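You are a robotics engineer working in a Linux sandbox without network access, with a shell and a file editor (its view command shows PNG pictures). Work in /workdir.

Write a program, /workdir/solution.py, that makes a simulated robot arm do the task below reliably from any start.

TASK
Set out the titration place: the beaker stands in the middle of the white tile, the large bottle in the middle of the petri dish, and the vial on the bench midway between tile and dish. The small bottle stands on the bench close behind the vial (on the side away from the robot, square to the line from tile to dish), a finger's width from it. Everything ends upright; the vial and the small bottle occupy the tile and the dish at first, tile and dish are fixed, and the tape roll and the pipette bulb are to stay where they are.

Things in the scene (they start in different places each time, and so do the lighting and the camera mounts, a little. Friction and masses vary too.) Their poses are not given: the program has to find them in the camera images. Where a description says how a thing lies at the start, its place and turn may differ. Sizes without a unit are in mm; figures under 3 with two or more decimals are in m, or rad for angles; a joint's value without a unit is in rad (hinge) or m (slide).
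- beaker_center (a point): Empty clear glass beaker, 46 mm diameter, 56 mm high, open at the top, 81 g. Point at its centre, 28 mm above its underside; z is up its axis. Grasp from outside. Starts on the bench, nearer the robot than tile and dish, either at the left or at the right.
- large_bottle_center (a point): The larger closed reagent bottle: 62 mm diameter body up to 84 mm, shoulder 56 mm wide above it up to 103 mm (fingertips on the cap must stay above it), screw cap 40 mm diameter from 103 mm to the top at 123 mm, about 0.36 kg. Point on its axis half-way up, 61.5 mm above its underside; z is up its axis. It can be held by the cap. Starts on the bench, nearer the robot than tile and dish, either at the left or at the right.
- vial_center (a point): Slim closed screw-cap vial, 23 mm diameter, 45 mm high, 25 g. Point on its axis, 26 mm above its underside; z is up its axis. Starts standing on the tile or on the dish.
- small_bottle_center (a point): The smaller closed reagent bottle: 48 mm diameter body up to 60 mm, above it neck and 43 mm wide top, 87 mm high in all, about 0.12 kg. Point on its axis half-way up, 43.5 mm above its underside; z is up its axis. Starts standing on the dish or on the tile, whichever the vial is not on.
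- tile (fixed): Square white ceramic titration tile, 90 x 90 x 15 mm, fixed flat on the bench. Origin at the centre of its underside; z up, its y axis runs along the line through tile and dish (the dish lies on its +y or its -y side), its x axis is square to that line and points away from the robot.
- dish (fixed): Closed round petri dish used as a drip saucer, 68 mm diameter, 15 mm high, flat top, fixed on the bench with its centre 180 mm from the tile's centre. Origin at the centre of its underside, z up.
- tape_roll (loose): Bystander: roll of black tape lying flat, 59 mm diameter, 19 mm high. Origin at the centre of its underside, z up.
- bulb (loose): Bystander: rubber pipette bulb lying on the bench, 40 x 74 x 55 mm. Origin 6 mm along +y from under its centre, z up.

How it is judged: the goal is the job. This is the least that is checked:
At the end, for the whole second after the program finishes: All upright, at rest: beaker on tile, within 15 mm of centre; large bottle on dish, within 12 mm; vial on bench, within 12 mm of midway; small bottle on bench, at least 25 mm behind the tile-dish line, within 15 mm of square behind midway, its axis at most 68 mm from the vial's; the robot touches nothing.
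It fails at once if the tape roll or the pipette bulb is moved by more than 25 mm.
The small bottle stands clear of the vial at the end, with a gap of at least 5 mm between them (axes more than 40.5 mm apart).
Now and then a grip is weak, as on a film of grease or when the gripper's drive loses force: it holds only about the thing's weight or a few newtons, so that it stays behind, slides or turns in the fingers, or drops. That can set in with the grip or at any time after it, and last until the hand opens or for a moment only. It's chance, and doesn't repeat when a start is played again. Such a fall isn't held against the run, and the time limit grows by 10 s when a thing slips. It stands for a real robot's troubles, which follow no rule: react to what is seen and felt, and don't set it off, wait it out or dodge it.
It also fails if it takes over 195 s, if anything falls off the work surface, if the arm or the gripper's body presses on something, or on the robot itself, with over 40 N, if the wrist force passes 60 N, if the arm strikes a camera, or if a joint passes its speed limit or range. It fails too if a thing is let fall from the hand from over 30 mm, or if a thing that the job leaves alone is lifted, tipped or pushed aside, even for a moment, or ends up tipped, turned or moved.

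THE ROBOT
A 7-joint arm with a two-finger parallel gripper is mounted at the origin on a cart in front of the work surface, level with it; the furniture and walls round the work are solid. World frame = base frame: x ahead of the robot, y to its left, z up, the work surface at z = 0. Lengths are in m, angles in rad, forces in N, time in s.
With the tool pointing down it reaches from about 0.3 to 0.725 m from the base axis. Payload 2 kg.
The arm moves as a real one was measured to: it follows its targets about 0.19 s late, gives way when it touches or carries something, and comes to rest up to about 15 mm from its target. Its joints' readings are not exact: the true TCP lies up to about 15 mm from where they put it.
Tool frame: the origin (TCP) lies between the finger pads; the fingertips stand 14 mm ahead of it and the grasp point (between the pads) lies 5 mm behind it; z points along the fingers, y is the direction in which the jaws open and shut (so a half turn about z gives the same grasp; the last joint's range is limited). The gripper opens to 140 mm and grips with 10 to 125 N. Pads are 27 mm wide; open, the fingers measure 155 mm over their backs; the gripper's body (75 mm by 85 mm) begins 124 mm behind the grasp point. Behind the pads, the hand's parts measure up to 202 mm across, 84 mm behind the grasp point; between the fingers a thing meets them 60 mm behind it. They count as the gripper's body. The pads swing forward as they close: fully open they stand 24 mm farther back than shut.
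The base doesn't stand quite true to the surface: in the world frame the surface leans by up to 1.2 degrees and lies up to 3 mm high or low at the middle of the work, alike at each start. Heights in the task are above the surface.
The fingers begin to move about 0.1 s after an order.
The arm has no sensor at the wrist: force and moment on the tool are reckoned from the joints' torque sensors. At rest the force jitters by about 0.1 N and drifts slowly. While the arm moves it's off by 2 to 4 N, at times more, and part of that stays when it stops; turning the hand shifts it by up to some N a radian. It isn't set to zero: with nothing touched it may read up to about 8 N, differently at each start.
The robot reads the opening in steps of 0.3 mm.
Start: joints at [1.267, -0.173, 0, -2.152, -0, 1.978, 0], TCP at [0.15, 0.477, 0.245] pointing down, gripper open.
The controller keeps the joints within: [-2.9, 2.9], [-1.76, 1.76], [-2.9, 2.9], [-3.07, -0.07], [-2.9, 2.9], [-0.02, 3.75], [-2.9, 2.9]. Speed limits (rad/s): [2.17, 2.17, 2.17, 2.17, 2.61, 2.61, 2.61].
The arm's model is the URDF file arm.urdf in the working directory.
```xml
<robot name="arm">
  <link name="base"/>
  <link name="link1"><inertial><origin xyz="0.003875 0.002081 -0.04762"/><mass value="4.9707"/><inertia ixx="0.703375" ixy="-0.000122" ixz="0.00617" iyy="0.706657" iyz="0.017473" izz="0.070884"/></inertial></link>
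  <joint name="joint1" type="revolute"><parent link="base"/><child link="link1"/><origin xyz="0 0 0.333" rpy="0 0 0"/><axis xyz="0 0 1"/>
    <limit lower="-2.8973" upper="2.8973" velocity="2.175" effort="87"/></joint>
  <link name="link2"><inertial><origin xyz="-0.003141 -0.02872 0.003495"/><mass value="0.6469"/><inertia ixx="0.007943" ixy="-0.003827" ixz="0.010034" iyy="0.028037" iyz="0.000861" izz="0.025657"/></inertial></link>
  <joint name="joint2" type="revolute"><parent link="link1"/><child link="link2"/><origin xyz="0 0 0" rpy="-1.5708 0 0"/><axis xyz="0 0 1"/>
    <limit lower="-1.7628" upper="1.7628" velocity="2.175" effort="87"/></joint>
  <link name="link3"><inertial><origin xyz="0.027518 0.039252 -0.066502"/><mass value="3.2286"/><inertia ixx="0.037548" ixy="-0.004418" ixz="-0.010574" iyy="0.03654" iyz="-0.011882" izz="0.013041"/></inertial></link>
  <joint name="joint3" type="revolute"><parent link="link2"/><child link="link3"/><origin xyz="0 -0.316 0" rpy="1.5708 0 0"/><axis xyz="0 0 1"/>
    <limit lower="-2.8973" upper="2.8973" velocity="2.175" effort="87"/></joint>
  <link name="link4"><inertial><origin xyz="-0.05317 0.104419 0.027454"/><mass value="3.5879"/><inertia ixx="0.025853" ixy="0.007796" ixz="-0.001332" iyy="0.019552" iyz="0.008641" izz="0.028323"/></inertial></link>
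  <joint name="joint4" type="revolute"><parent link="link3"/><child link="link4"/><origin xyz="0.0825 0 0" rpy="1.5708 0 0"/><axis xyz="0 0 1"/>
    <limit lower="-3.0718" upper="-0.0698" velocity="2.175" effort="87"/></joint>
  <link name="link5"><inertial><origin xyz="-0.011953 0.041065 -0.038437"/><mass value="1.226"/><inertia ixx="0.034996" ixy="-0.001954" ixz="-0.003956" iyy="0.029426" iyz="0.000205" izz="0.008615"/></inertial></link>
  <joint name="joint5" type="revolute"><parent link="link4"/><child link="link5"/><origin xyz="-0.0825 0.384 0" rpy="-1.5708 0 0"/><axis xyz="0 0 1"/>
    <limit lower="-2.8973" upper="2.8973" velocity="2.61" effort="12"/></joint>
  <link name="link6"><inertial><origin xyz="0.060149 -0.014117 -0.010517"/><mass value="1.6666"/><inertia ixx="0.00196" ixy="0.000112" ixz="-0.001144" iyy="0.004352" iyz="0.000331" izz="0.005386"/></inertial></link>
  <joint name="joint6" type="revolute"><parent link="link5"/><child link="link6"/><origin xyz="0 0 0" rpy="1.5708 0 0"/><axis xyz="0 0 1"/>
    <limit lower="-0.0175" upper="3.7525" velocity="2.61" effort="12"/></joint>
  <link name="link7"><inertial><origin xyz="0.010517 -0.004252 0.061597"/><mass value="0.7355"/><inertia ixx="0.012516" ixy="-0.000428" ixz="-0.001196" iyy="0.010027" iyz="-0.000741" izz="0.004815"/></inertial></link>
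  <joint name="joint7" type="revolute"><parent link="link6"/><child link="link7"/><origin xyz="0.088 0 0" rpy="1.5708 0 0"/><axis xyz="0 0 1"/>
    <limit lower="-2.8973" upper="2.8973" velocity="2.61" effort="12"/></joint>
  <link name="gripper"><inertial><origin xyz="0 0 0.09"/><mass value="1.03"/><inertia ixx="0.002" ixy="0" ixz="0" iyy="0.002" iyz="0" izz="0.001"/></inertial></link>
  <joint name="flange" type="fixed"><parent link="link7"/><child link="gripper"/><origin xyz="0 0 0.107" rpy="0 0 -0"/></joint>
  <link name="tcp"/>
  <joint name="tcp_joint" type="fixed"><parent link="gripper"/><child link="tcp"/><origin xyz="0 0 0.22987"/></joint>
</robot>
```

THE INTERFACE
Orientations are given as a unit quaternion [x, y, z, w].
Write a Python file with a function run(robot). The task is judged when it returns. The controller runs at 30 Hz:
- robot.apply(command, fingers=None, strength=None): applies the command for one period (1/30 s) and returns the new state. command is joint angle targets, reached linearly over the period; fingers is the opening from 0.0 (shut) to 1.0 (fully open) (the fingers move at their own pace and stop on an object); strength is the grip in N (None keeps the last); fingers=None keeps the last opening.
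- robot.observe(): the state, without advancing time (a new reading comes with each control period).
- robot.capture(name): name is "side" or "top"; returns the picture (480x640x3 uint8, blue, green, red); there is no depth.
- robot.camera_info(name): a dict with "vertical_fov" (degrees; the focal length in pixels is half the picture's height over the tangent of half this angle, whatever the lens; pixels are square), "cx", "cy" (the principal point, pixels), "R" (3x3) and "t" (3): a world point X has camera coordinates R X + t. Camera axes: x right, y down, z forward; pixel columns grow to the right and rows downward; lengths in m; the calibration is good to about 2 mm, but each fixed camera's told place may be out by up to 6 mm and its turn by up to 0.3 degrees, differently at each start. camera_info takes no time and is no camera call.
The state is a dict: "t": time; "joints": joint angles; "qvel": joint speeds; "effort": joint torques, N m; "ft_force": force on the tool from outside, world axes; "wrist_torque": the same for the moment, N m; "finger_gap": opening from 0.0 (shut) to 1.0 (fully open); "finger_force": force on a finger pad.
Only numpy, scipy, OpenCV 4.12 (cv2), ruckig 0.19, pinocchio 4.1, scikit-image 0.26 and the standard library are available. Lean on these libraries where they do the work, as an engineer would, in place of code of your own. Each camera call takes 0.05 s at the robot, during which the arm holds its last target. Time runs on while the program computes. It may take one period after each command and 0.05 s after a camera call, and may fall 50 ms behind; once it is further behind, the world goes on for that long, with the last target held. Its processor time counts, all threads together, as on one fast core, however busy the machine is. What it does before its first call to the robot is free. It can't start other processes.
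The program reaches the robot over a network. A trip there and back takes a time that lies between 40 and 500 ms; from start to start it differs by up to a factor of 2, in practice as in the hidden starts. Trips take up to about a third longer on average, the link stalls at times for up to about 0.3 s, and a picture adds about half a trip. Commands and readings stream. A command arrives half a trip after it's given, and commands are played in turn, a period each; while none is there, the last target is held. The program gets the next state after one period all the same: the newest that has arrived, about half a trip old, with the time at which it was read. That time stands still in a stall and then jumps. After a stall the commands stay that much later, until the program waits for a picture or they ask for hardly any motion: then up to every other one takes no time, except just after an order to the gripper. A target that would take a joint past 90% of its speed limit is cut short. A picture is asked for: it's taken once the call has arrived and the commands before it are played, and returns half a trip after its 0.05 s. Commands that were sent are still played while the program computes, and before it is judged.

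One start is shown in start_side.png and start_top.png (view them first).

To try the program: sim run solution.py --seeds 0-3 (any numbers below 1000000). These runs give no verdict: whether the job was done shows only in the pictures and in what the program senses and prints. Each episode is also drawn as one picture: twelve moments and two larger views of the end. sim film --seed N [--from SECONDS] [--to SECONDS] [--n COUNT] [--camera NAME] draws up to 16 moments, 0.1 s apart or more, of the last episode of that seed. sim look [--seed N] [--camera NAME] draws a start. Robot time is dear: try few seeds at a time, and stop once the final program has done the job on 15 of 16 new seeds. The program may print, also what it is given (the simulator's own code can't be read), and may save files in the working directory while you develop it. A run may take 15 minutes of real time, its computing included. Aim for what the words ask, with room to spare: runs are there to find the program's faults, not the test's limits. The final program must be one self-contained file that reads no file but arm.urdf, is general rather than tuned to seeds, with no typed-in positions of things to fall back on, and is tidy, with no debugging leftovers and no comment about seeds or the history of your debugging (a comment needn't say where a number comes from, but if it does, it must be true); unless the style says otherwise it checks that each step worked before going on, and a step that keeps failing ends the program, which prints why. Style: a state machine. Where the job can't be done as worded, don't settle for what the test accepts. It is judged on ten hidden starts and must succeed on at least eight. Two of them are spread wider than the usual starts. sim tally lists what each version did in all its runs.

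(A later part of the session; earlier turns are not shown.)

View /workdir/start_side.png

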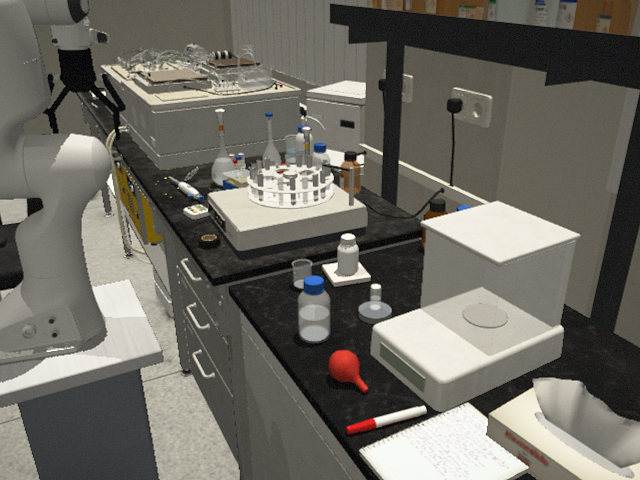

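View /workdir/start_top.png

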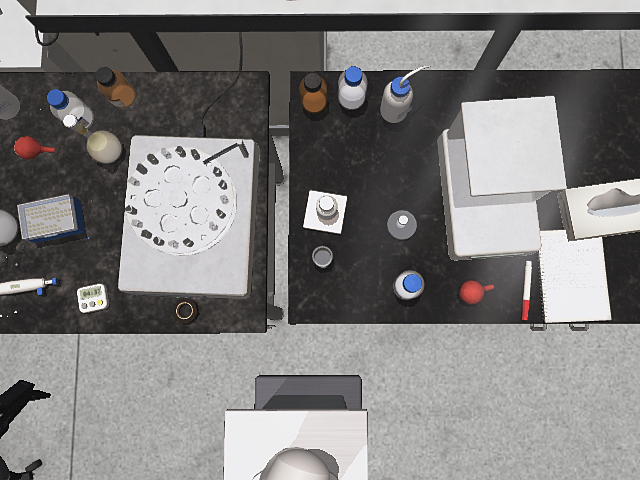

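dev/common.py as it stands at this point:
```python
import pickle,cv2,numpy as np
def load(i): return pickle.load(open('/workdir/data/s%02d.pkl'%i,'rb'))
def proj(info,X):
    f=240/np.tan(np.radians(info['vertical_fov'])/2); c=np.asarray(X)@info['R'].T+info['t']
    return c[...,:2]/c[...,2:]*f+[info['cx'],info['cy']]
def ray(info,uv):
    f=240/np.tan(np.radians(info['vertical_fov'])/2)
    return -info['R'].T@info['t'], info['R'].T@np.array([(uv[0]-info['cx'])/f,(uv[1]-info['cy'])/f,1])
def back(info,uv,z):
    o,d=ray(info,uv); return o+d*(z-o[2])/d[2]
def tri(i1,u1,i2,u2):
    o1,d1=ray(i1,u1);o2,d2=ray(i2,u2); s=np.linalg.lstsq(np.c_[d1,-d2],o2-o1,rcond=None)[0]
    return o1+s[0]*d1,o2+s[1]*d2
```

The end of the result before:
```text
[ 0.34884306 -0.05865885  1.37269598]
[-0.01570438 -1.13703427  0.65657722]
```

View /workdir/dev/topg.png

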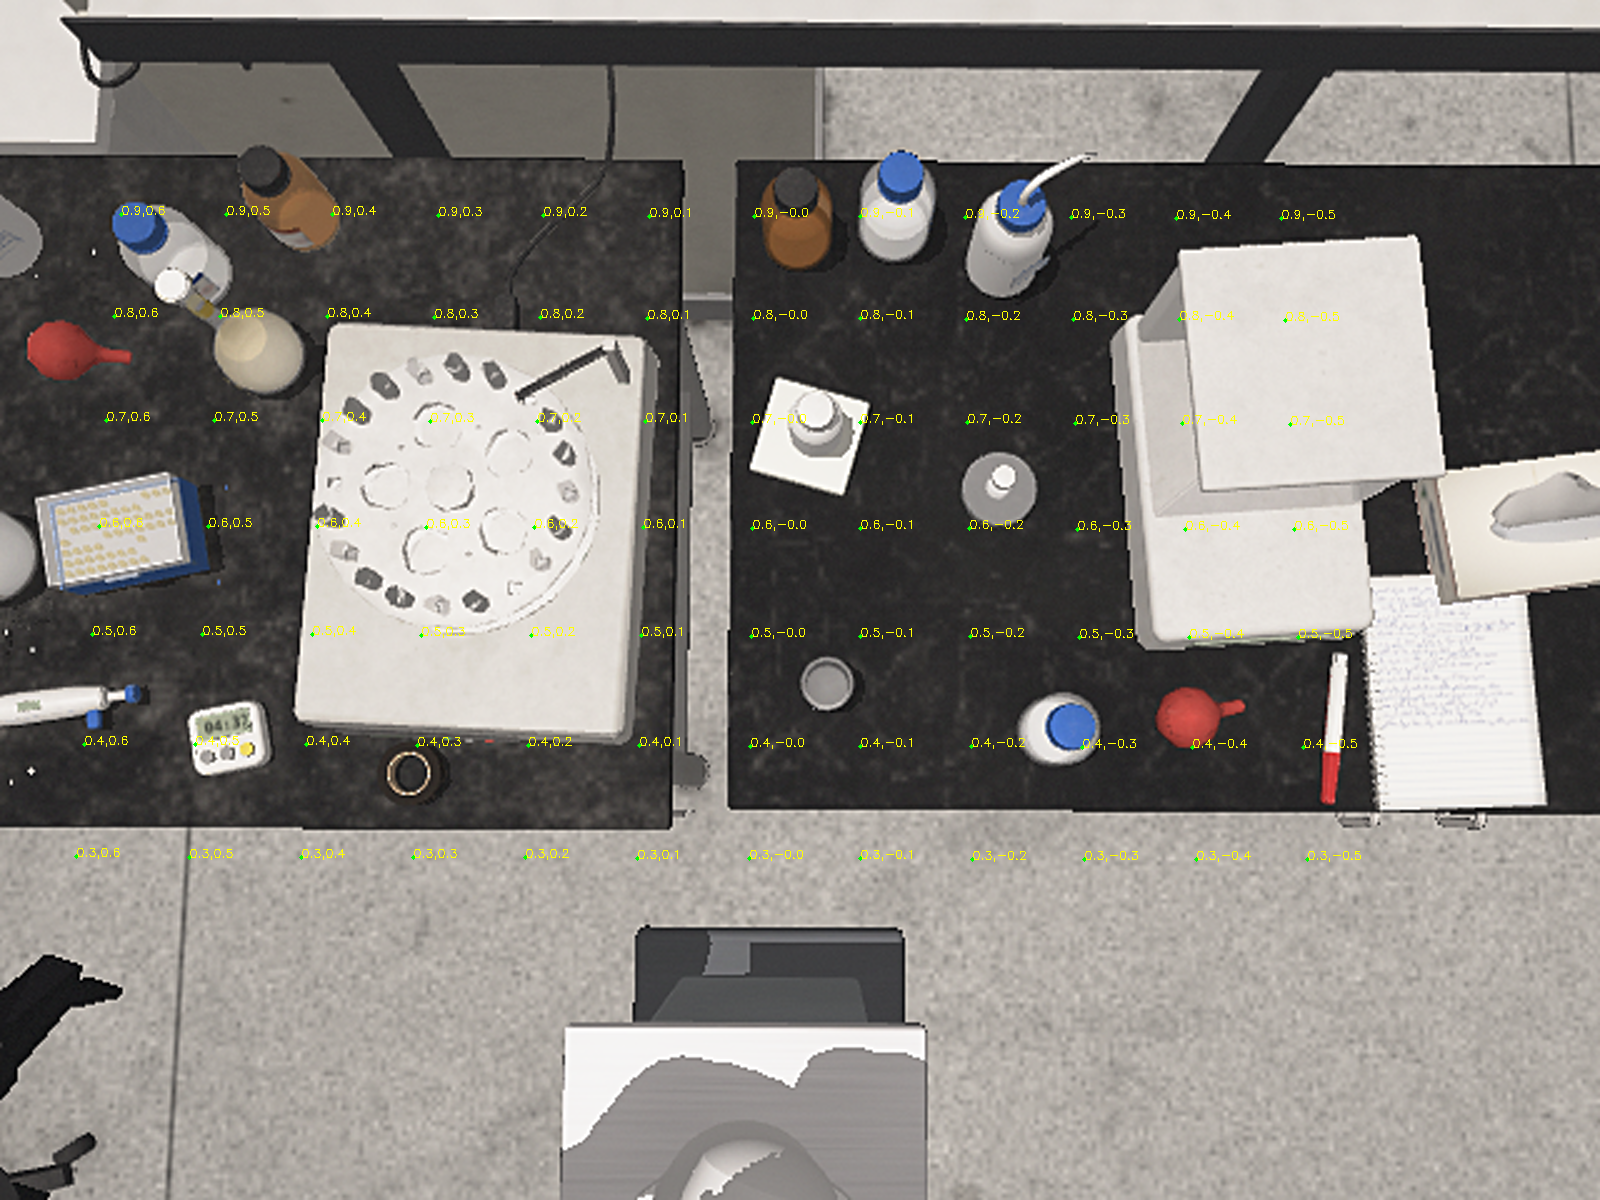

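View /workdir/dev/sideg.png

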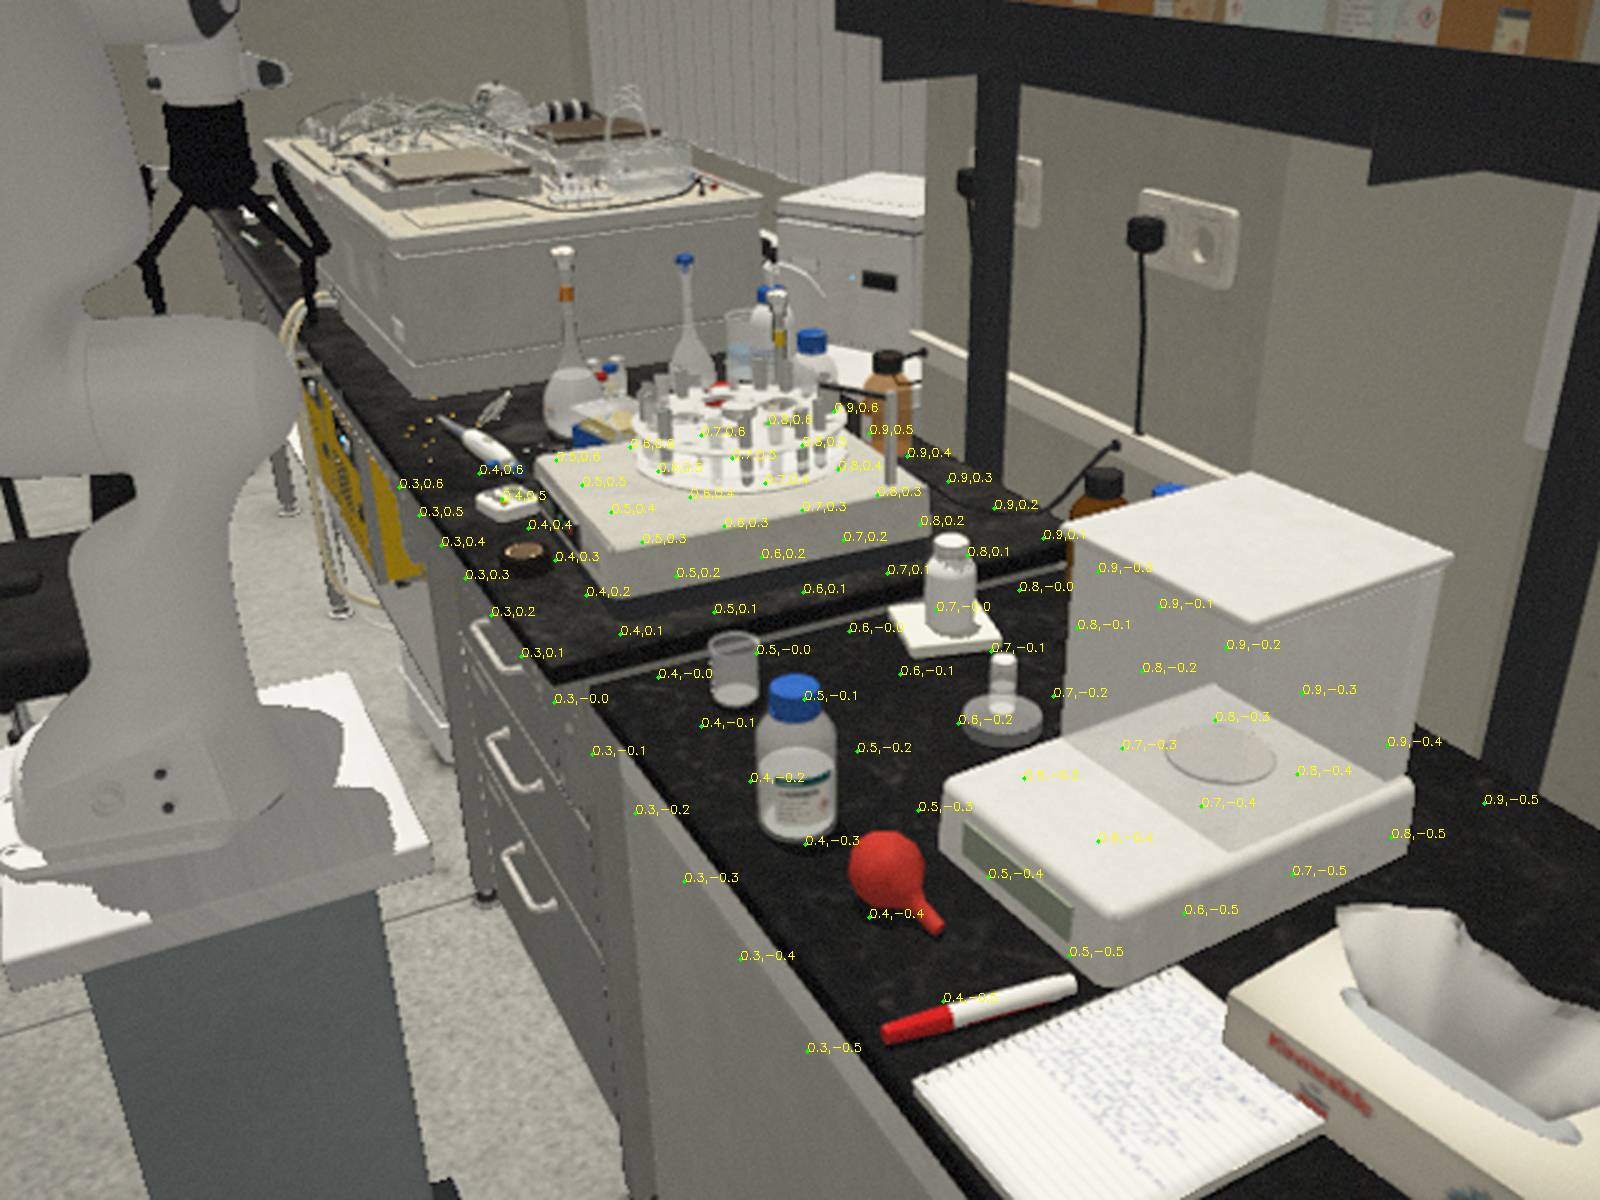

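```bash
cd /workdir; cat > dev/kin.py <<'E'
import numpy as np, pinocchio as pin
M=pin.buildModelFromUrdf('/workdir/arm.urdf'); D=M.createData(); F=M.getFrameId('tcp')
def fk(q):
    pin.framesForwardKinematics(M,D,np.asarray(q,float)); return D.oMf[F].translation.copy(),D.oMf[F].rotation.copy()
def jac(q): return pin.computeFrameJacobian(M,D,np.asarray(q,float),F,pin.LOCAL_WORLD_ALIGNED)
def down(yaw):
    c,s=np.cos(yaw),np.sin(yaw); return np.array([[c,s,0],[s,-c,0],[0,0,-1.]])
def ik(p,R,q):
    q=q.copy(); idx=[0,1,3,4,5,6]
    for _ in range(30):
        pp,RR=fk(q); e=np.r_[p-pp,pin.log3(R@RR.T)]
        if abs(e).max()<1e-6: break
        J=jac(q)[:,idx]; q[idx]+=J.T@np.linalg.solve(J@J.T+1e-5*np.eye(6),e)
    return q
E
cat > dev/exp1.py <<'E'
import numpy as np, pickle
exec(open('/workdir/dev/kin.py').read())
def run(robot):
    log=[];pics=[]
    S=dict(q=np.array([1.267,-0.173,0,-2.152,0,1.978,0]),yaw=1.267); S['p']=fk(S['q'])[0]
    def step(**k):
        s=robot.apply(S['q'],**k); log.append((S['q'].copy(),dict(s))); return s
    def move(p,yaw,T,stop=None):
        p0,y0=S['p'].copy(),S['yaw'];n=int(T*30)
        for i in range(1,n+1):
            u=i/n
            if stop is None: u=u**3*(10-15*u+6*u*u)
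            S['p']=p0+u*(np.array(p)-p0);S['yaw']=y0+u*(yaw-y0)
            S['q']=ik(S['p'],down(S['yaw']),S['q']); s=step()
            if stop and stop(s): break
    def wait(T,**k):
        for i in range(int(T*30)): s=step(**k)
        return s
    def snap():
        pics.append(dict(s=dict(robot.observe()),top=robot.capture('top'),side=robot.capture('side')))
    move([0.42,0.1,0.26],0.3,2);move([0.52,-0.14,0.2],0,1.5);wait(1.5);snap()
    move([0.52,-0.14,0.2],-0.45,1);wait(1,fingers=0.5);snap()
    move([0.52,-0.14,0.2],1.57,2);wait(1.5,fingers=1);snap()
    move([0.52,-0.14,0.2],0,2);wait(1.5,fingers=0);snap()
    move([0.53,-0.14,0.05],0,1.5);s=wait(1.5);snap()
    f0=s['ft_force'][2]
    move([0.53,-0.14,-0.03],0,5,lambda s:s['ft_force'][2]-f0>10);wait(1);snap()
    move([0.53,-0.14,0.05],0,1);wait(1)
    for k in range(10):
        move([0.53,-0.14+0.002*(k+1),0.05],0,.1);wait(.4)
    move([0.53,-0.14,0.2],0,1.5);move([0.3,-0.14,0.2],0,1.5);wait(1,fingers=1);snap()
    move([0.3,-0.14,0.2],1.57,1.5);wait(1);snap()
    pickle.dump(dict(log=log,pics=pics,top_info=robot.camera_info('top'),side_info=robot.camera_info('side')),open('/workdir/data/exp1.pkl','wb'))
E
sim run dev/exp1.py --seeds 0; cd dev; python3 -c "import matplotlib; print('mpl')"; python3 - <<'E'
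from common import *
from kin import *
d=pickle.load(open('../data/exp1.pkl','rb'))
for i,(q,s) in enumerate(d['log']):
    if i%8==0:
        p,R=fk(q);pm,Rm=fk(s['joints'])
        print(i,'%.2f'%s['t'],(p*1e3).round(),((pm-p)*1e3).round(1),((s['joints']-q)*1e3).round().astype(int),s['ft_force'].round(1),round(s['finger_gap'],3),round(s['finger_force'],1))
for n in ('top','side'):
    L=[]
    for P in d['pics']:
        im=P[n].copy(); p,R=fk(P['s']['joints'])
        for X in (p+R[:,2]*.014,p-R[:,2]*.23):
            cv2.circle(im,tuple(proj(d[n+'_info'],X).round().astype(int)),1,(0,255,0),-1)
        L.append(cv2.resize(im[100:440,230:500] if n=='top' else im[20:360,180:450],None,fx=1.7,fy=1.7,interpolation=cv2.INTER_CUBIC))
    cv2.imwrite(n+'e.png',np.vstack([np.hstack(L[:4]),np.hstack(L[4:8])]))
E
```

View /workdir/dev/tope.png

View /workdir/dev/sidee.png

```text
seed 0: ran (47.63 s)
  peaks (forces smoothed over 0.04 s; joint_speed as a share of its limit): {'wrist_N': 20.16, 'joint_speed': 0.72}
seed 0 drawn, picture: /workdir/pics/film_27_0.png
1 run
0 0.00 [150. 477. 245.] [0.3 0.5 0.8] [ 0  0  0  2  0 -1  0] [ 2.2  1.9 -3.1] 0.999 0.0
8 0.06 [157. 467. 245.] [-6.9 10.5  0.4] [20 22  0 25  0 -1 -6] [ 2.3  1.9 -3.1] 0.999 0.0
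16 0.36 [188. 423. 247.] [-38.   53.9  -1.3] [114 113   0 111   0   2 -23] [ 2.2  1.8 -3. ] 0.999 0.0
24 0.61 [243. 346. 250.] [-91.3 130.   -4.9] [305 240  -1 220   0  21 -27] [ 1.2  2.2 -3.1] 0.999 0.0
32 0.85 [310. 253. 254.] [-137.8  205.5  -11.8] [529 296  -3 245   0  43  10] [ 1.3  4.6 -2.7] 0.999 0.0
40 1.17 [370. 170. 257.] [-134.9  215.7  -11.6] [602 158 -10 112   0  36  55] [ 2.2  3.7 -3.8] 0.999 0.0
48 1.40 [408. 117. 259.] [-114.4  185.9   -8.3] [534   3 -14 -17   0  14  68] [ 4.5  4.6 -5.6] 0.999 0.0
56 1.71 [420. 100. 260.] [-56.9  92.7  -4.8] [267 -67 -15 -71   0   8  27] [ 6.6  0.2 -4.5] 0.999 0.0
64 1.89 [421.  97. 259.] [-34.1  44.1  -3.9] [136 -67 -15 -68   0   6  12] [ 8.1 -0.5 -5. ] 0.999 0.0
72 2.23 [435.  64. 251.] [-22.7  35.8   6.3] [104 -56 -15 -34   0 -19  47] [ 6.  -0.5 -5.9] 0.999 0.0
80 2.51 [464.  -5. 234.] [-48.  103.7  22.6] [ 256 -128  -15  -60    0  -68  118] [ 5.4 -0.5 -5.9] 0.999 0.0
88 2.72 [496. -81. 215.] [-76.8 168.6  39.7] [ 380 -254  -14 -146    0 -111  170] [ 6.3  0.9 -5.8] 0.999 0.0
96 2.99 [ 516. -130.  203.] [-75.8 162.3  40.5] [ 332 -308  -14 -217    0  -90  132] [ 7.5 -0.2 -4. ] 0.999 0.0
104 3.30 [ 520. -140.  200.] [-45.9  82.3  22. ] [ 155 -205  -14 -171    0  -29   53] [ 7.  -3.  -3.9] 0.999 0.0
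112 3.51 [ 520. -140.  200.] [-25.8  32.3   8.4] [  62 -105  -14  -99    0   -5   22] [ 6.3 -2.5 -3.2] 0.999 0.0
120 3.84 [ 520. -140.  200.] [-8.7  1.3 -2.9] [ 12 -16 -14 -25   0   1  11] [ 6.9 -5.  -4.7] 0.999 0.0
128 4.09 [ 520. -140.  200.] [-5.6  1.9 -2.4] [ 12 -10 -11 -17   0   1  11] [ 6.1 -4.3 -4.7] 0.999 0.0
136 4.35 [ 520. -140.  200.] [-5.3  2.  -2.1] [ 12 -10 -11 -16   0   1  11] [ 6.4 -4.6 -4.9] 0.999 0.0
144 4.61 [ 520. -140.  200.] [-5.3  2.  -2.1] [ 12 -10 -11 -16   0   1  11] [ 6.3 -4.5 -4.9] 0.999 0.0
152 6.36 [ 520. -140.  200.] [-5.3  2.  -2.1] [ 12 -10 -11 -16   0   1   7] [ 6.4 -4.6 -4.9] 0.999 0.0
160 6.53 [ 520. -140.  200.] [-5.3  2.  -2.1] [  12  -10  -11  -16    0    1 -107] [ 6.4 -4.6 -4.8] 0.999 0.0
168 6.91 [ 520. -140.  200.] [-5.3  2.  -2.1] [  12  -10  -11  -16    0    1 -321] [ 6.3 -4.5 -4.9] 0.999 0.0
176 7.17 [ 520. -140.  200.] [-5.4  1.6 -2.1] [  11  -10  -11  -16    0    1 -381] [ 6.6 -4.2 -4.2] 0.999 0.0
184 7.40 [ 520. -140.  200.] [-5.4  1.6 -2.1] [  11  -10  -11  -16    0    1 -229] [ 7.8 -7.  -4.8] 0.999 0.0
192 7.68 [ 520. -140.  200.] [-5.4  1.6 -2.1] [ 11 -10 -11 -16   0   1 -70] [ 9.1 -6.9 -5.2] 0.999 0.0
200 7.98 [ 520. -140.  200.] [-5.4  1.6 -2.1] [ 11 -10 -11 -16   0   1 -21] [ 9.5 -7.3 -5.4] 0.78 0.0
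208 8.22 [ 520. -140.  200.] [-5.4  1.6 -2.1] [ 11 -10 -11 -16   0   1 -17] [ 9.5 -7.1 -5. ] 0.5 0.0
216 9.94 [ 520. -140.  200.] [-5.4  1.6 -2.1] [ 11 -10 -11 -16   0   1  10] [ 9.5 -7.4 -4.8] 0.5 0.0
224 10.14 [ 520. -140.  200.] [-5.4  1.6 -2.1] [ 11 -10 -11 -16   0   1 193] [ 9.4 -7.3 -4.7] 0.5 0.0
232 10.47 [ 520. -140.  200.] [-5.4  1.6 -2.1] [ 11 -10 -11 -16   0   1 567] [ 9.5 -7.4 -4.8] 0.5 0.0
240 10.73 [ 520. -140.  200.] [-5.2  2.1 -2.1] [ 11 -10 -10 -16   0   1 982] [ 9.1 -7.5 -3.6] 0.5 0.0
248 11.02 [ 520. -140.  200.] [-5.2  2.1 -2.1] [  11  -10  -10  -16    0    1 1155] [ 8.5 -5.2 -5.1] 0.5 0.0
256 11.19 [ 520. -140.  200.] [-5.2  2.1 -2.1] [  11  -10  -10  -16    0    1 1207] [ 6.  -3.4 -5.7] 0.5 0.0
264 11.55 [ 520. -140.  200.] [-5.2  2.1 -2.1] [ 11 -10 -10 -16   0   1 693] [ 3.5  2.1 -4.6] 0.5 0.0
272 11.81 [ 520. -140.  200.] [-5.2  2.1 -2.1] [ 11 -10 -10 -16   0   1 315] [ 1.8  2.4 -4.4] 0.5 0.0
280 12.03 [ 520. -140.  200.] [-5.2  2.1 -2.1] [ 11 -10 -10 -16   0   1 110] [ 0.5  1.8 -5.3] 0.5 0.0
288 12.28 [ 520. -140.  200.] [-5.2  2.1 -2.1] [ 11 -10 -10 -16   0   1  29] [-1.1  2.7 -4.7] 0.507 0.0
296 12.58 [ 520. -140.  200.] [-5.2  2.1 -2.1] [ 11 -10 -10 -16   0   1  17] [-1.   3.1 -4.3] 0.997 0.0
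304 12.86 [ 520. -140.  200.] [-5.2  2.1 -2.1] [ 11 -10 -10 -16   0   1  16] [-0.9  3.1 -4.5] 0.999 0.0
312 13.14 [ 520. -140.  200.] [-5.2  2.1 -2.1] [ 11 -10 -10 -16   0   1  16] [-0.8  3.  -4.3] 0.999 0.0
320 14.78 [ 520. -140.  200.] [-5.2  2.1 -2.1] [ 11 -10 -10 -16   0   1   3] [-1.   3.1 -4.3] 0.999 0.0
328 15.08 [ 520. -140.  200.] [-5.2  2.1 -2.1] [  11  -10  -10  -16    0    1 -120] [-1.   3.1 -4.3] 0.999 0.0
336 15.38 [ 520. -140.  200.] [-5.2  2.1 -2.1] [  11  -10  -10  -16    0    1 -395] [-1.   3.  -4.4] 0.999 0.0
344 15.66 [ 520. -140.  200.] [-5.4  1.7 -2.1] [  10  -10  -10  -16    0    1 -689] [ 1.4  3.1 -5. ] 0.999 0.0
352 15.90 [ 520. -140.  200.] [-5.4  1.6 -2.1] [  10  -10  -10  -16    0    1 -851] [ 0.7  4.1 -4.3] 0.999 0.0
360 16.17 [ 520. -140.  200.] [-5.4  1.6 -2.1] [  10  -10  -10  -16    0    1 -853] [ 2.9  3.2 -4.6] 0.999 0.0
368 16.40 [ 520. -140.  200.] [-5.4  1.6 -2.1] [  10  -10  -10  -16    0    1 -651] [ 3.5 -0.  -3.8] 0.999 0.0
376 16.73 [ 520. -140.  200.] [-5.4  1.6 -2.1] [  10  -10  -10  -16    0    1 -265] [ 6.7 -1.4 -5.3] 0.999 0.0
384 16.98 [ 520. -140.  200.] [-5.4  1.6 -2.1] [ 10 -10 -10 -16   0   1 -85] [ 7.9 -5.  -5.1] 0.999 0.0
392 17.25 [ 520. -140.  200.] [-5.3  1.6 -2.1] [ 10 -10 -10 -16   0   1 -24] [ 7.9 -5.1 -4.5] 0.884 0.0
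400 17.50 [ 520. -140.  200.] [-5.3  1.6 -2.1] [ 10 -10 -10 -16   0   1 -17] [ 8.  -5.8 -4.5] 0.438 0.0
408 17.67 [ 520. -140.  200.] [-5.3  1.6 -2.1] [ 10 -10 -10 -16   0   1 -17] [ 7.9 -5.8 -4.6] 0.141 0.0
416 18.05 [ 520. -140.  200.] [-5.3  1.6 -2.1] [ 10 -10 -10 -16   0   1 -16] [ 7.9 -5.7 -4.5] 0.0 0.0
424 19.67 [ 520. -140.  198.] [-5.4  1.6 -0.3] [ 10 -12 -10 -14   0  -3 -16] [ 8.  -5.7 -4.5] 0.0 0.0
432 19.87 [ 521. -140.  178.] [-6.8  1.6 20.2] [  9 -36 -10  12   0 -53 -17] [ 8.  -5.8 -4.5] 0.0 0.0
440 20.21 [ 524. -140.  134.] [-9.7  1.6 63.5] [   8  -96  -10   57    0 -158  -18] [ 8.  -5.7 -4.4] 0.0 0.0
448 20.39 [ 528. -140.   87.] [-12.2   1.4 108.4] [   6 -170  -10   89    0 -265  -20] [ 8.  -6.2 -2.6] 0.0 0.0
456 20.73 [ 530. -140.   56.] [ -7.9  -0.4 101.5] [   6 -172  -10   68    0 -244  -20] [10.  -4.  -2.1] 0.0 0.0
464 20.93 [ 530. -140.   50.] [-7.1 -0.8 70.1] [   5 -128  -10   37    0 -173  -20] [ 6.7 -4.6 -4.4] 0.0 0.0
472 21.24 [ 530. -140.   50.] [-4.6 -1.6 23.6] [  5 -46 -10  10   0 -66 -19] [ 7.9 -4.6 -1. ] 0.0 0.0
480 21.52 [ 530. -140.   50.] [-3.3 -1.7  1.3] [  5   0  -9   7   0 -21 -19] [ 7.9 -2.5 -3. ] 0.0 0.0
488 21.80 [ 530. -140.   50.] [-2.8 -1.8 -0. ] [  5   3  -9   7   0 -17 -19] [ 8.3 -2.7 -3.1] 0.0 0.0
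496 22.07 [ 530. -140.   50.] [-2.8 -1.8 -0. ] [  5   3  -9   7   0 -17 -19] [ 8.2 -2.7 -3.1] 0.0 0.0
504 22.15 [ 530. -140.   50.] [-2.8 -1.8 -0. ] [  5   3  -9   7   0 -17 -19] [ 8.1 -2.7 -3.1] 0.0 0.0
512 23.92 [ 530. -140.   48.] [-2.8 -1.8  1.6] [  5   0  -9   8   0 -20 -19] [ 8.2 -2.7 -3.1] 0.0 0.0
520 24.06 [ 530. -140.   44.] [-2.8 -1.8  5.9] [  5  -8  -9  10   0 -30 -19] [ 8.2 -2.7 -3.2] 0.0 0.0
528 24.50 [ 530. -140.   40.] [-2.8 -1.8 10.1] [  5 -17  -9  11   0 -40 -19] [ 8.2 -2.8 -3.1] 0.0 0.0
536 24.73 [ 530. -140.   36.] [-2.6 -1.8 14.4] [  5 -25  -9  13   0 -49 -19] [ 7.6 -2.7 -3.1] 0.0 0.0
544 25.03 [ 530. -140.   31.] [-1.9 -2.  16.3] [  5 -28  -9  14   0 -52 -19] [ 8.  -3.3 -3.3] 0.0 0.0
552 25.30 [ 530. -140.   27.] [-1.7 -2.1 15.8] [  5 -27  -9  14   0 -52 -19] [ 7.7 -3.3 -3.5] 0.0 0.0
560 25.58 [ 530. -140.   23.] [-1.7 -2.1 15.5] [  5 -26  -9  14   0 -51 -19] [ 8.5 -3.9 -2.7] 0.0 0.0
568 25.78 [ 530. -140.   19.] [-1.6 -2.2 16.6] [  5 -29  -9  14   0 -53 -19] [ 8.2 -3.9 -1.3] 0.0 0.0
576 26.02 [ 530. -140.   14.] [-1.6 -2.2 17.1] [  5 -30  -9  13   0 -55 -19] [ 8.2 -4.  -0.6] 0.0 0.0
584 26.36 [ 530. -140.   10.] [-1.6 -2.2 15.9] [  5 -28  -9  13   0 -52 -19] [ 7.9 -5.1 -1.9] 0.0 0.0
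592 26.58 [ 530. -140.    6.] [-1.6 -2.2 16.6] [  5 -30  -9  12   0 -53 -18] [ 7.1 -5.7 -1.8] 0.0 0.0
600 26.89 [ 530. -140.    1.] [-1.5 -2.2 19.5] [  5 -36  -9  12   0 -59 -18] [ 5.1 -5.8  2.4] -0.0 2.2
608 27.18 [ 530. -140.   -3.] [-1.6 -2.2 23.7] [  5 -46  -9  12   0 -68 -18] [ 4.7 -5.7  5.3] -0.0 4.0
616 27.37 [ 530. -140.   -7.] [-1.6 -2.2 27.3] [  5 -54  -9  12   0 -76 -18] [ 4.  -5.6  7.4] -0.0 5.0
624 27.72 [ 530. -140.   -7.] [-1.6 -2.2 27.2] [  5 -54  -9  11   0 -75 -18] [ 2.7 -5.2 11.7] -0.0 7.2
632 27.98 [ 530. -140.   -7.] [-1.6 -2.2 27.1] [  5 -54  -9  11   0 -75 -18] [ 1.4 -5.  14.8] -0.0 8.8
640 28.25 [ 530. -140.   -7.] [-1.6 -2.2 27.1] [  5 -54  -9  11   0 -74 -18] [ 1.  -4.9 16.6] -0.0 9.6
648 29.96 [ 530. -140.   -6.] [-1.6 -2.2 26.6] [  5 -53  -9  11   0 -73 -18] [ 1.  -4.9 16.6] -0.0 9.6
656 30.15 [ 530. -140.    8.] [-1.6 -2.2 12.3] [  5 -22  -9  10   0 -42 -18] [ 1.  -4.9 16.6] -0.0 9.6
664 30.48 [ 530. -140.   35.] [ -1.6  -2.2 -14.6] [  5  33  -9   5   0  18 -18] [ 1.  -4.9 16.6] -0.0 9.6
672 30.73 [ 530. -140.   50.] [ -1.6  -2.2 -28.9] [  5  60  -9   0   0  51 -18] [ 1.6 -5.  14.1] -0.0 8.3
680 31.02 [ 530. -140.   50.] [ -1.3  -2.3 -28.9] [  5  61  -9  -1   0  52 -18] [ 6.  -5.6 -1.4] -0.0 0.7
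688 31.28 [ 530. -140.   50.] [  2.5  -3.2 -19.2] [  5  42  -9   0   0  47 -18] [ 9.5 -5.5 -6.1] -0.0 0.0
696 31.56 [ 530. -140.   50.] [ 3.8 -3.4 -5.7] [  5  15  -9   0   0  26 -18] [ 8.  -5.1 -4.9] -0.0 0.0
704 31.81 [ 530. -140.   50.] [ 3.6 -3.4 -5.1] [  5  13  -9   0   0  24 -18] [ 8.2 -5.2 -5.1] -0.0 0.0
712 32.09 [ 530. -138.   50.] [ 3.5 -5.4 -5.1] [  2  14  -9   2   0  24 -22] [ 8.3 -5.2 -5. ] -0.0 0.0
720 32.27 [ 530. -138.   50.] [ 3.5 -5.4 -5.1] [  2  14  -9   2   0  24 -22] [ 8.3 -5.2 -5. ] -0.0 0.0
728 32.62 [ 530. -136.   50.] [ 3.8 -6.1 -5.1] [ -2  16  -7   4   0  23 -23] [ 8.  -6.5 -4.6] -0.0 0.0
736 32.88 [ 530. -136.   50.] [ 3.9 -6.2 -5.1] [ -2  16  -6   4   0  23 -23] [ 7.8 -6.7 -4.1] -0.0 0.0
744 33.15 [ 530. -134.   50.] [ 4.2 -6.4 -5.2] [ -5  17  -4   5   0  22 -23] [ 7.9 -6.5 -3.4] -0.0 0.0
752 33.39 [ 530. -132.   50.] [ 4.2 -7.9 -5.2] [ -8  18  -4   7   0  22 -26] [ 7.9 -6.6 -3.2] -0.0 0.0
760 33.67 [ 530. -132.   50.] [ 4.6 -6.9 -5.2] [ -9  18  -1   7   0  21 -24] [ 7.7 -6.6 -3.8] -0.0 0.0
768 33.93 [ 530. -130.   50.] [ 4.6 -8.4 -5.2] [-11  19  -1   9   0  21 -27] [ 7.5 -7.  -3.6] -0.0 0.0
776 34.16 [ 530. -130.   50.] [ 5.  -6.9 -5.2] [ -9  19  -1   9   0  21 -24] [ 7.7 -6.8 -3.5] -0.0 0.0
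784 34.39 [ 530. -128.   50.] [ 5.1 -8.7 -5.2] [-12  20  -1  11   0  20 -27] [ 7.7 -6.9 -3.7] -0.0 0.0
792 34.72 [ 530. -128.   50.] [ 5.4 -7.  -5.2] [ -9  20  -1  11   0  20 -24] [ 7.7 -6.3 -2.6] -0.0 0.0
800 35.02 [ 530. -126.   50.] [ 5.5 -8.5 -5.2] [-11  22  -1  12   0  19 -26] [ 7.7 -6.5 -2.9] -0.0 0.0
808 35.27 [ 530. -126.   50.] [ 5.9 -7.  -5.2] [ -9  22  -1  12   0  19 -24] [ 7.7 -6.5 -3.1] -0.0 0.0
816 35.55 [ 530. -124.   50.] [ 6.  -8.4 -5.2] [-11  23  -1  14   0  19 -26] [ 7.5 -6.9 -3. ] -0.0 0.0
824 35.76 [ 530. -124.   50.] [ 6.3 -7.1 -5.2] [ -9  23  -1  14   0  19 -24] [ 7.5 -6.8 -3.1] -0.0 0.0
832 36.02 [ 530. -122.   50.] [ 6.5 -8.4 -5.2] [-11  24  -1  16   0  18 -26] [ 7.4 -7.1 -2.2] -0.0 0.0
840 36.35 [ 530. -122.   50.] [ 6.8 -7.1 -5.2] [ -9  24  -1  16   0  18 -24] [ 8.  -6.7 -2.5] -0.0 0.0
848 36.58 [ 530. -120.   50.] [ 7.  -8.  -5.2] [-10  25  -1  17   0  17 -25] [ 8.  -6.3 -2.2] -0.0 0.0
856 36.85 [ 530. -120.   50.] [ 7.2 -7.2 -5.3] [ -9  25  -1  17   0  17 -24] [ 7.5 -6.3 -2.4] -0.0 0.0
864 37.16 [ 530. -121.   59.] [  7.5  -4.2 -13.9] [ -3  41  -1  12   0  38 -18] [ 7.7 -6.3 -2.4] -0.0 0.0
872 37.40 [ 530. -126.   92.] [  7.6   0.4 -47.2] [  5  96  -1 -12   0 118 -10] [ 7.8 -6.7 -2.4] -0.0 0.0
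880 37.68 [ 530. -132.  140.] [  6.5   7.1 -93. ] [ 17 157  -1 -64   0 228   1] [ 7.6 -6.5 -3.7] -0.0 0.0
888 37.95 [ 530. -138.  182.] [   4.5   13.  -111.7] [  26  156   -1 -115    0  276   11] [ 7.8 -3.8 -5.9] -0.0 0.0
896 38.17 [ 530. -140.  199.] [  5.   12.5 -94.8] [  25  116   -1 -116    0  237   15] [ 8.5 -6.1 -6.2] -0.0 0.0
904 38.48 [ 529. -140.  200.] [  6.4   5.4 -39.8] [ 14  46  -1 -53   0 108  16] [ 9.1 -4.9 -5.1] -0.0 0.0
912 38.74 [ 502. -140.  200.] [ 32.6   2.4 -11.8] [21 91 -1 75  0 28 29] [ 9.1 -3.9 -5.2] -0.0 0.0
920 39.02 [ 439. -140.  200.] [95.5  1.7 -5.6] [ 57 267  -1 280   0  -2  66] [ 9.5 -4.4 -5.9] -0.0 0.0
928 39.27 [ 364. -140.  200.] [164.9   0.3  -5.5] [110 484  -1 475   0  14 121] [10.9 -4.2 -4.4] -0.0 0.0
936 39.52 [ 313. -140.  200.] [182.6  -2.3  -6.5] [142 573  -1 505   0  58 154] [10.8 -3.3 -4.3] -0.0 0.0
944 39.77 [ 300. -140.  200.] [131.9  -5.4  -4.1] [113 444  -1 355   0  71 126] [ 9.6 -5.  -2.7] -0.0 0.0
952 40.04 [ 300. -140.  200.] [58.4 -5.1 -1.2] [ 53 224  -2 164   0  39  66] [ 9.9 -4.4 -5.6] -0.0 0.0
960 40.32 [ 300. -140.  200.] [15.  -2.3 -0.6] [13 67 -2 45  0 12 26] [ 8.5 -5.1 -4.5] -0.0 0.0
968 40.58 [ 300. -140.  200.] [ 6.9 -0.2 -1. ] [ 9 25 -2 14  0 11 20] [ 9.5 -3.7 -3.1] 0.323 0.0
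976 42.31 [ 300. -140.  200.] [ 6.5  0.  -1.3] [ 9 25 -2 13  0 11 20] [ 9.4 -3.6 -2.8] 0.999 0.0
984 42.59 [ 300. -140.  200.] [ 6.5  0.  -1.3] [  9  25  -2  13   0  11 111] [ 9.5 -3.6 -2.8] 0.999 0.0
992 42.73 [ 300. -140.  200.] [ 6.5  0.  -1.3] [  9  25  -2  13   0  11 460] [ 9.4 -3.6 -2.8] 0.999 0.0
1000 43.12 [ 300. -140.  200.] [ 6.5  0.  -1.3] [  9  25  -2  13   0  11 917] [ 9.4 -4.2 -2.5] 0.999 0.0
1008 43.34 [ 300. -140.  200.] [ 6.5  0.  -1.3] [   9   25   -2   13    0   11 1151] [ 9.2 -1.6 -3.5] 0.999 0.0
1016 43.62 [ 300. -140.  200.] [ 6.5  0.  -1.3] [  9  25  -2  13   0  11 881] [ 6.5 -0.2 -3.6] 0.999 0.0
1024 43.88 [ 300. -140.  200.] [ 6.4  0.  -1.4] [  9  25  -2  13   0  11 426] [ 3.9  1.8 -4.1] 0.999 0.0
1032 44.19 [ 300. -140.  200.] [ 6.2  0.2 -1.7] [ 9 25 -2 12  0 11 85] [ 1.3  1.8 -4.3] 0.999 0.0
1040 44.46 [ 300. -140.  200.] [ 6.2  0.2 -1.8] [ 9 25 -2 12  0 11 26] [-0.3  1.4 -4.6] 0.999 0.0
1048 44.72 [ 300. -140.  200.] [ 6.2  0.2 -1.8] [ 9 25 -2 12  0 11 21] [-0.4  1.5 -4.3] 0.999 0.0
Traceback (most recent call last):
  File "<string>", line 1, in <module>
    import matplotlib; print('mpl')
    ^^^^^^^^^^^^^^^^^
ModuleNotFoundError: No module named 'matplotlib'
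```

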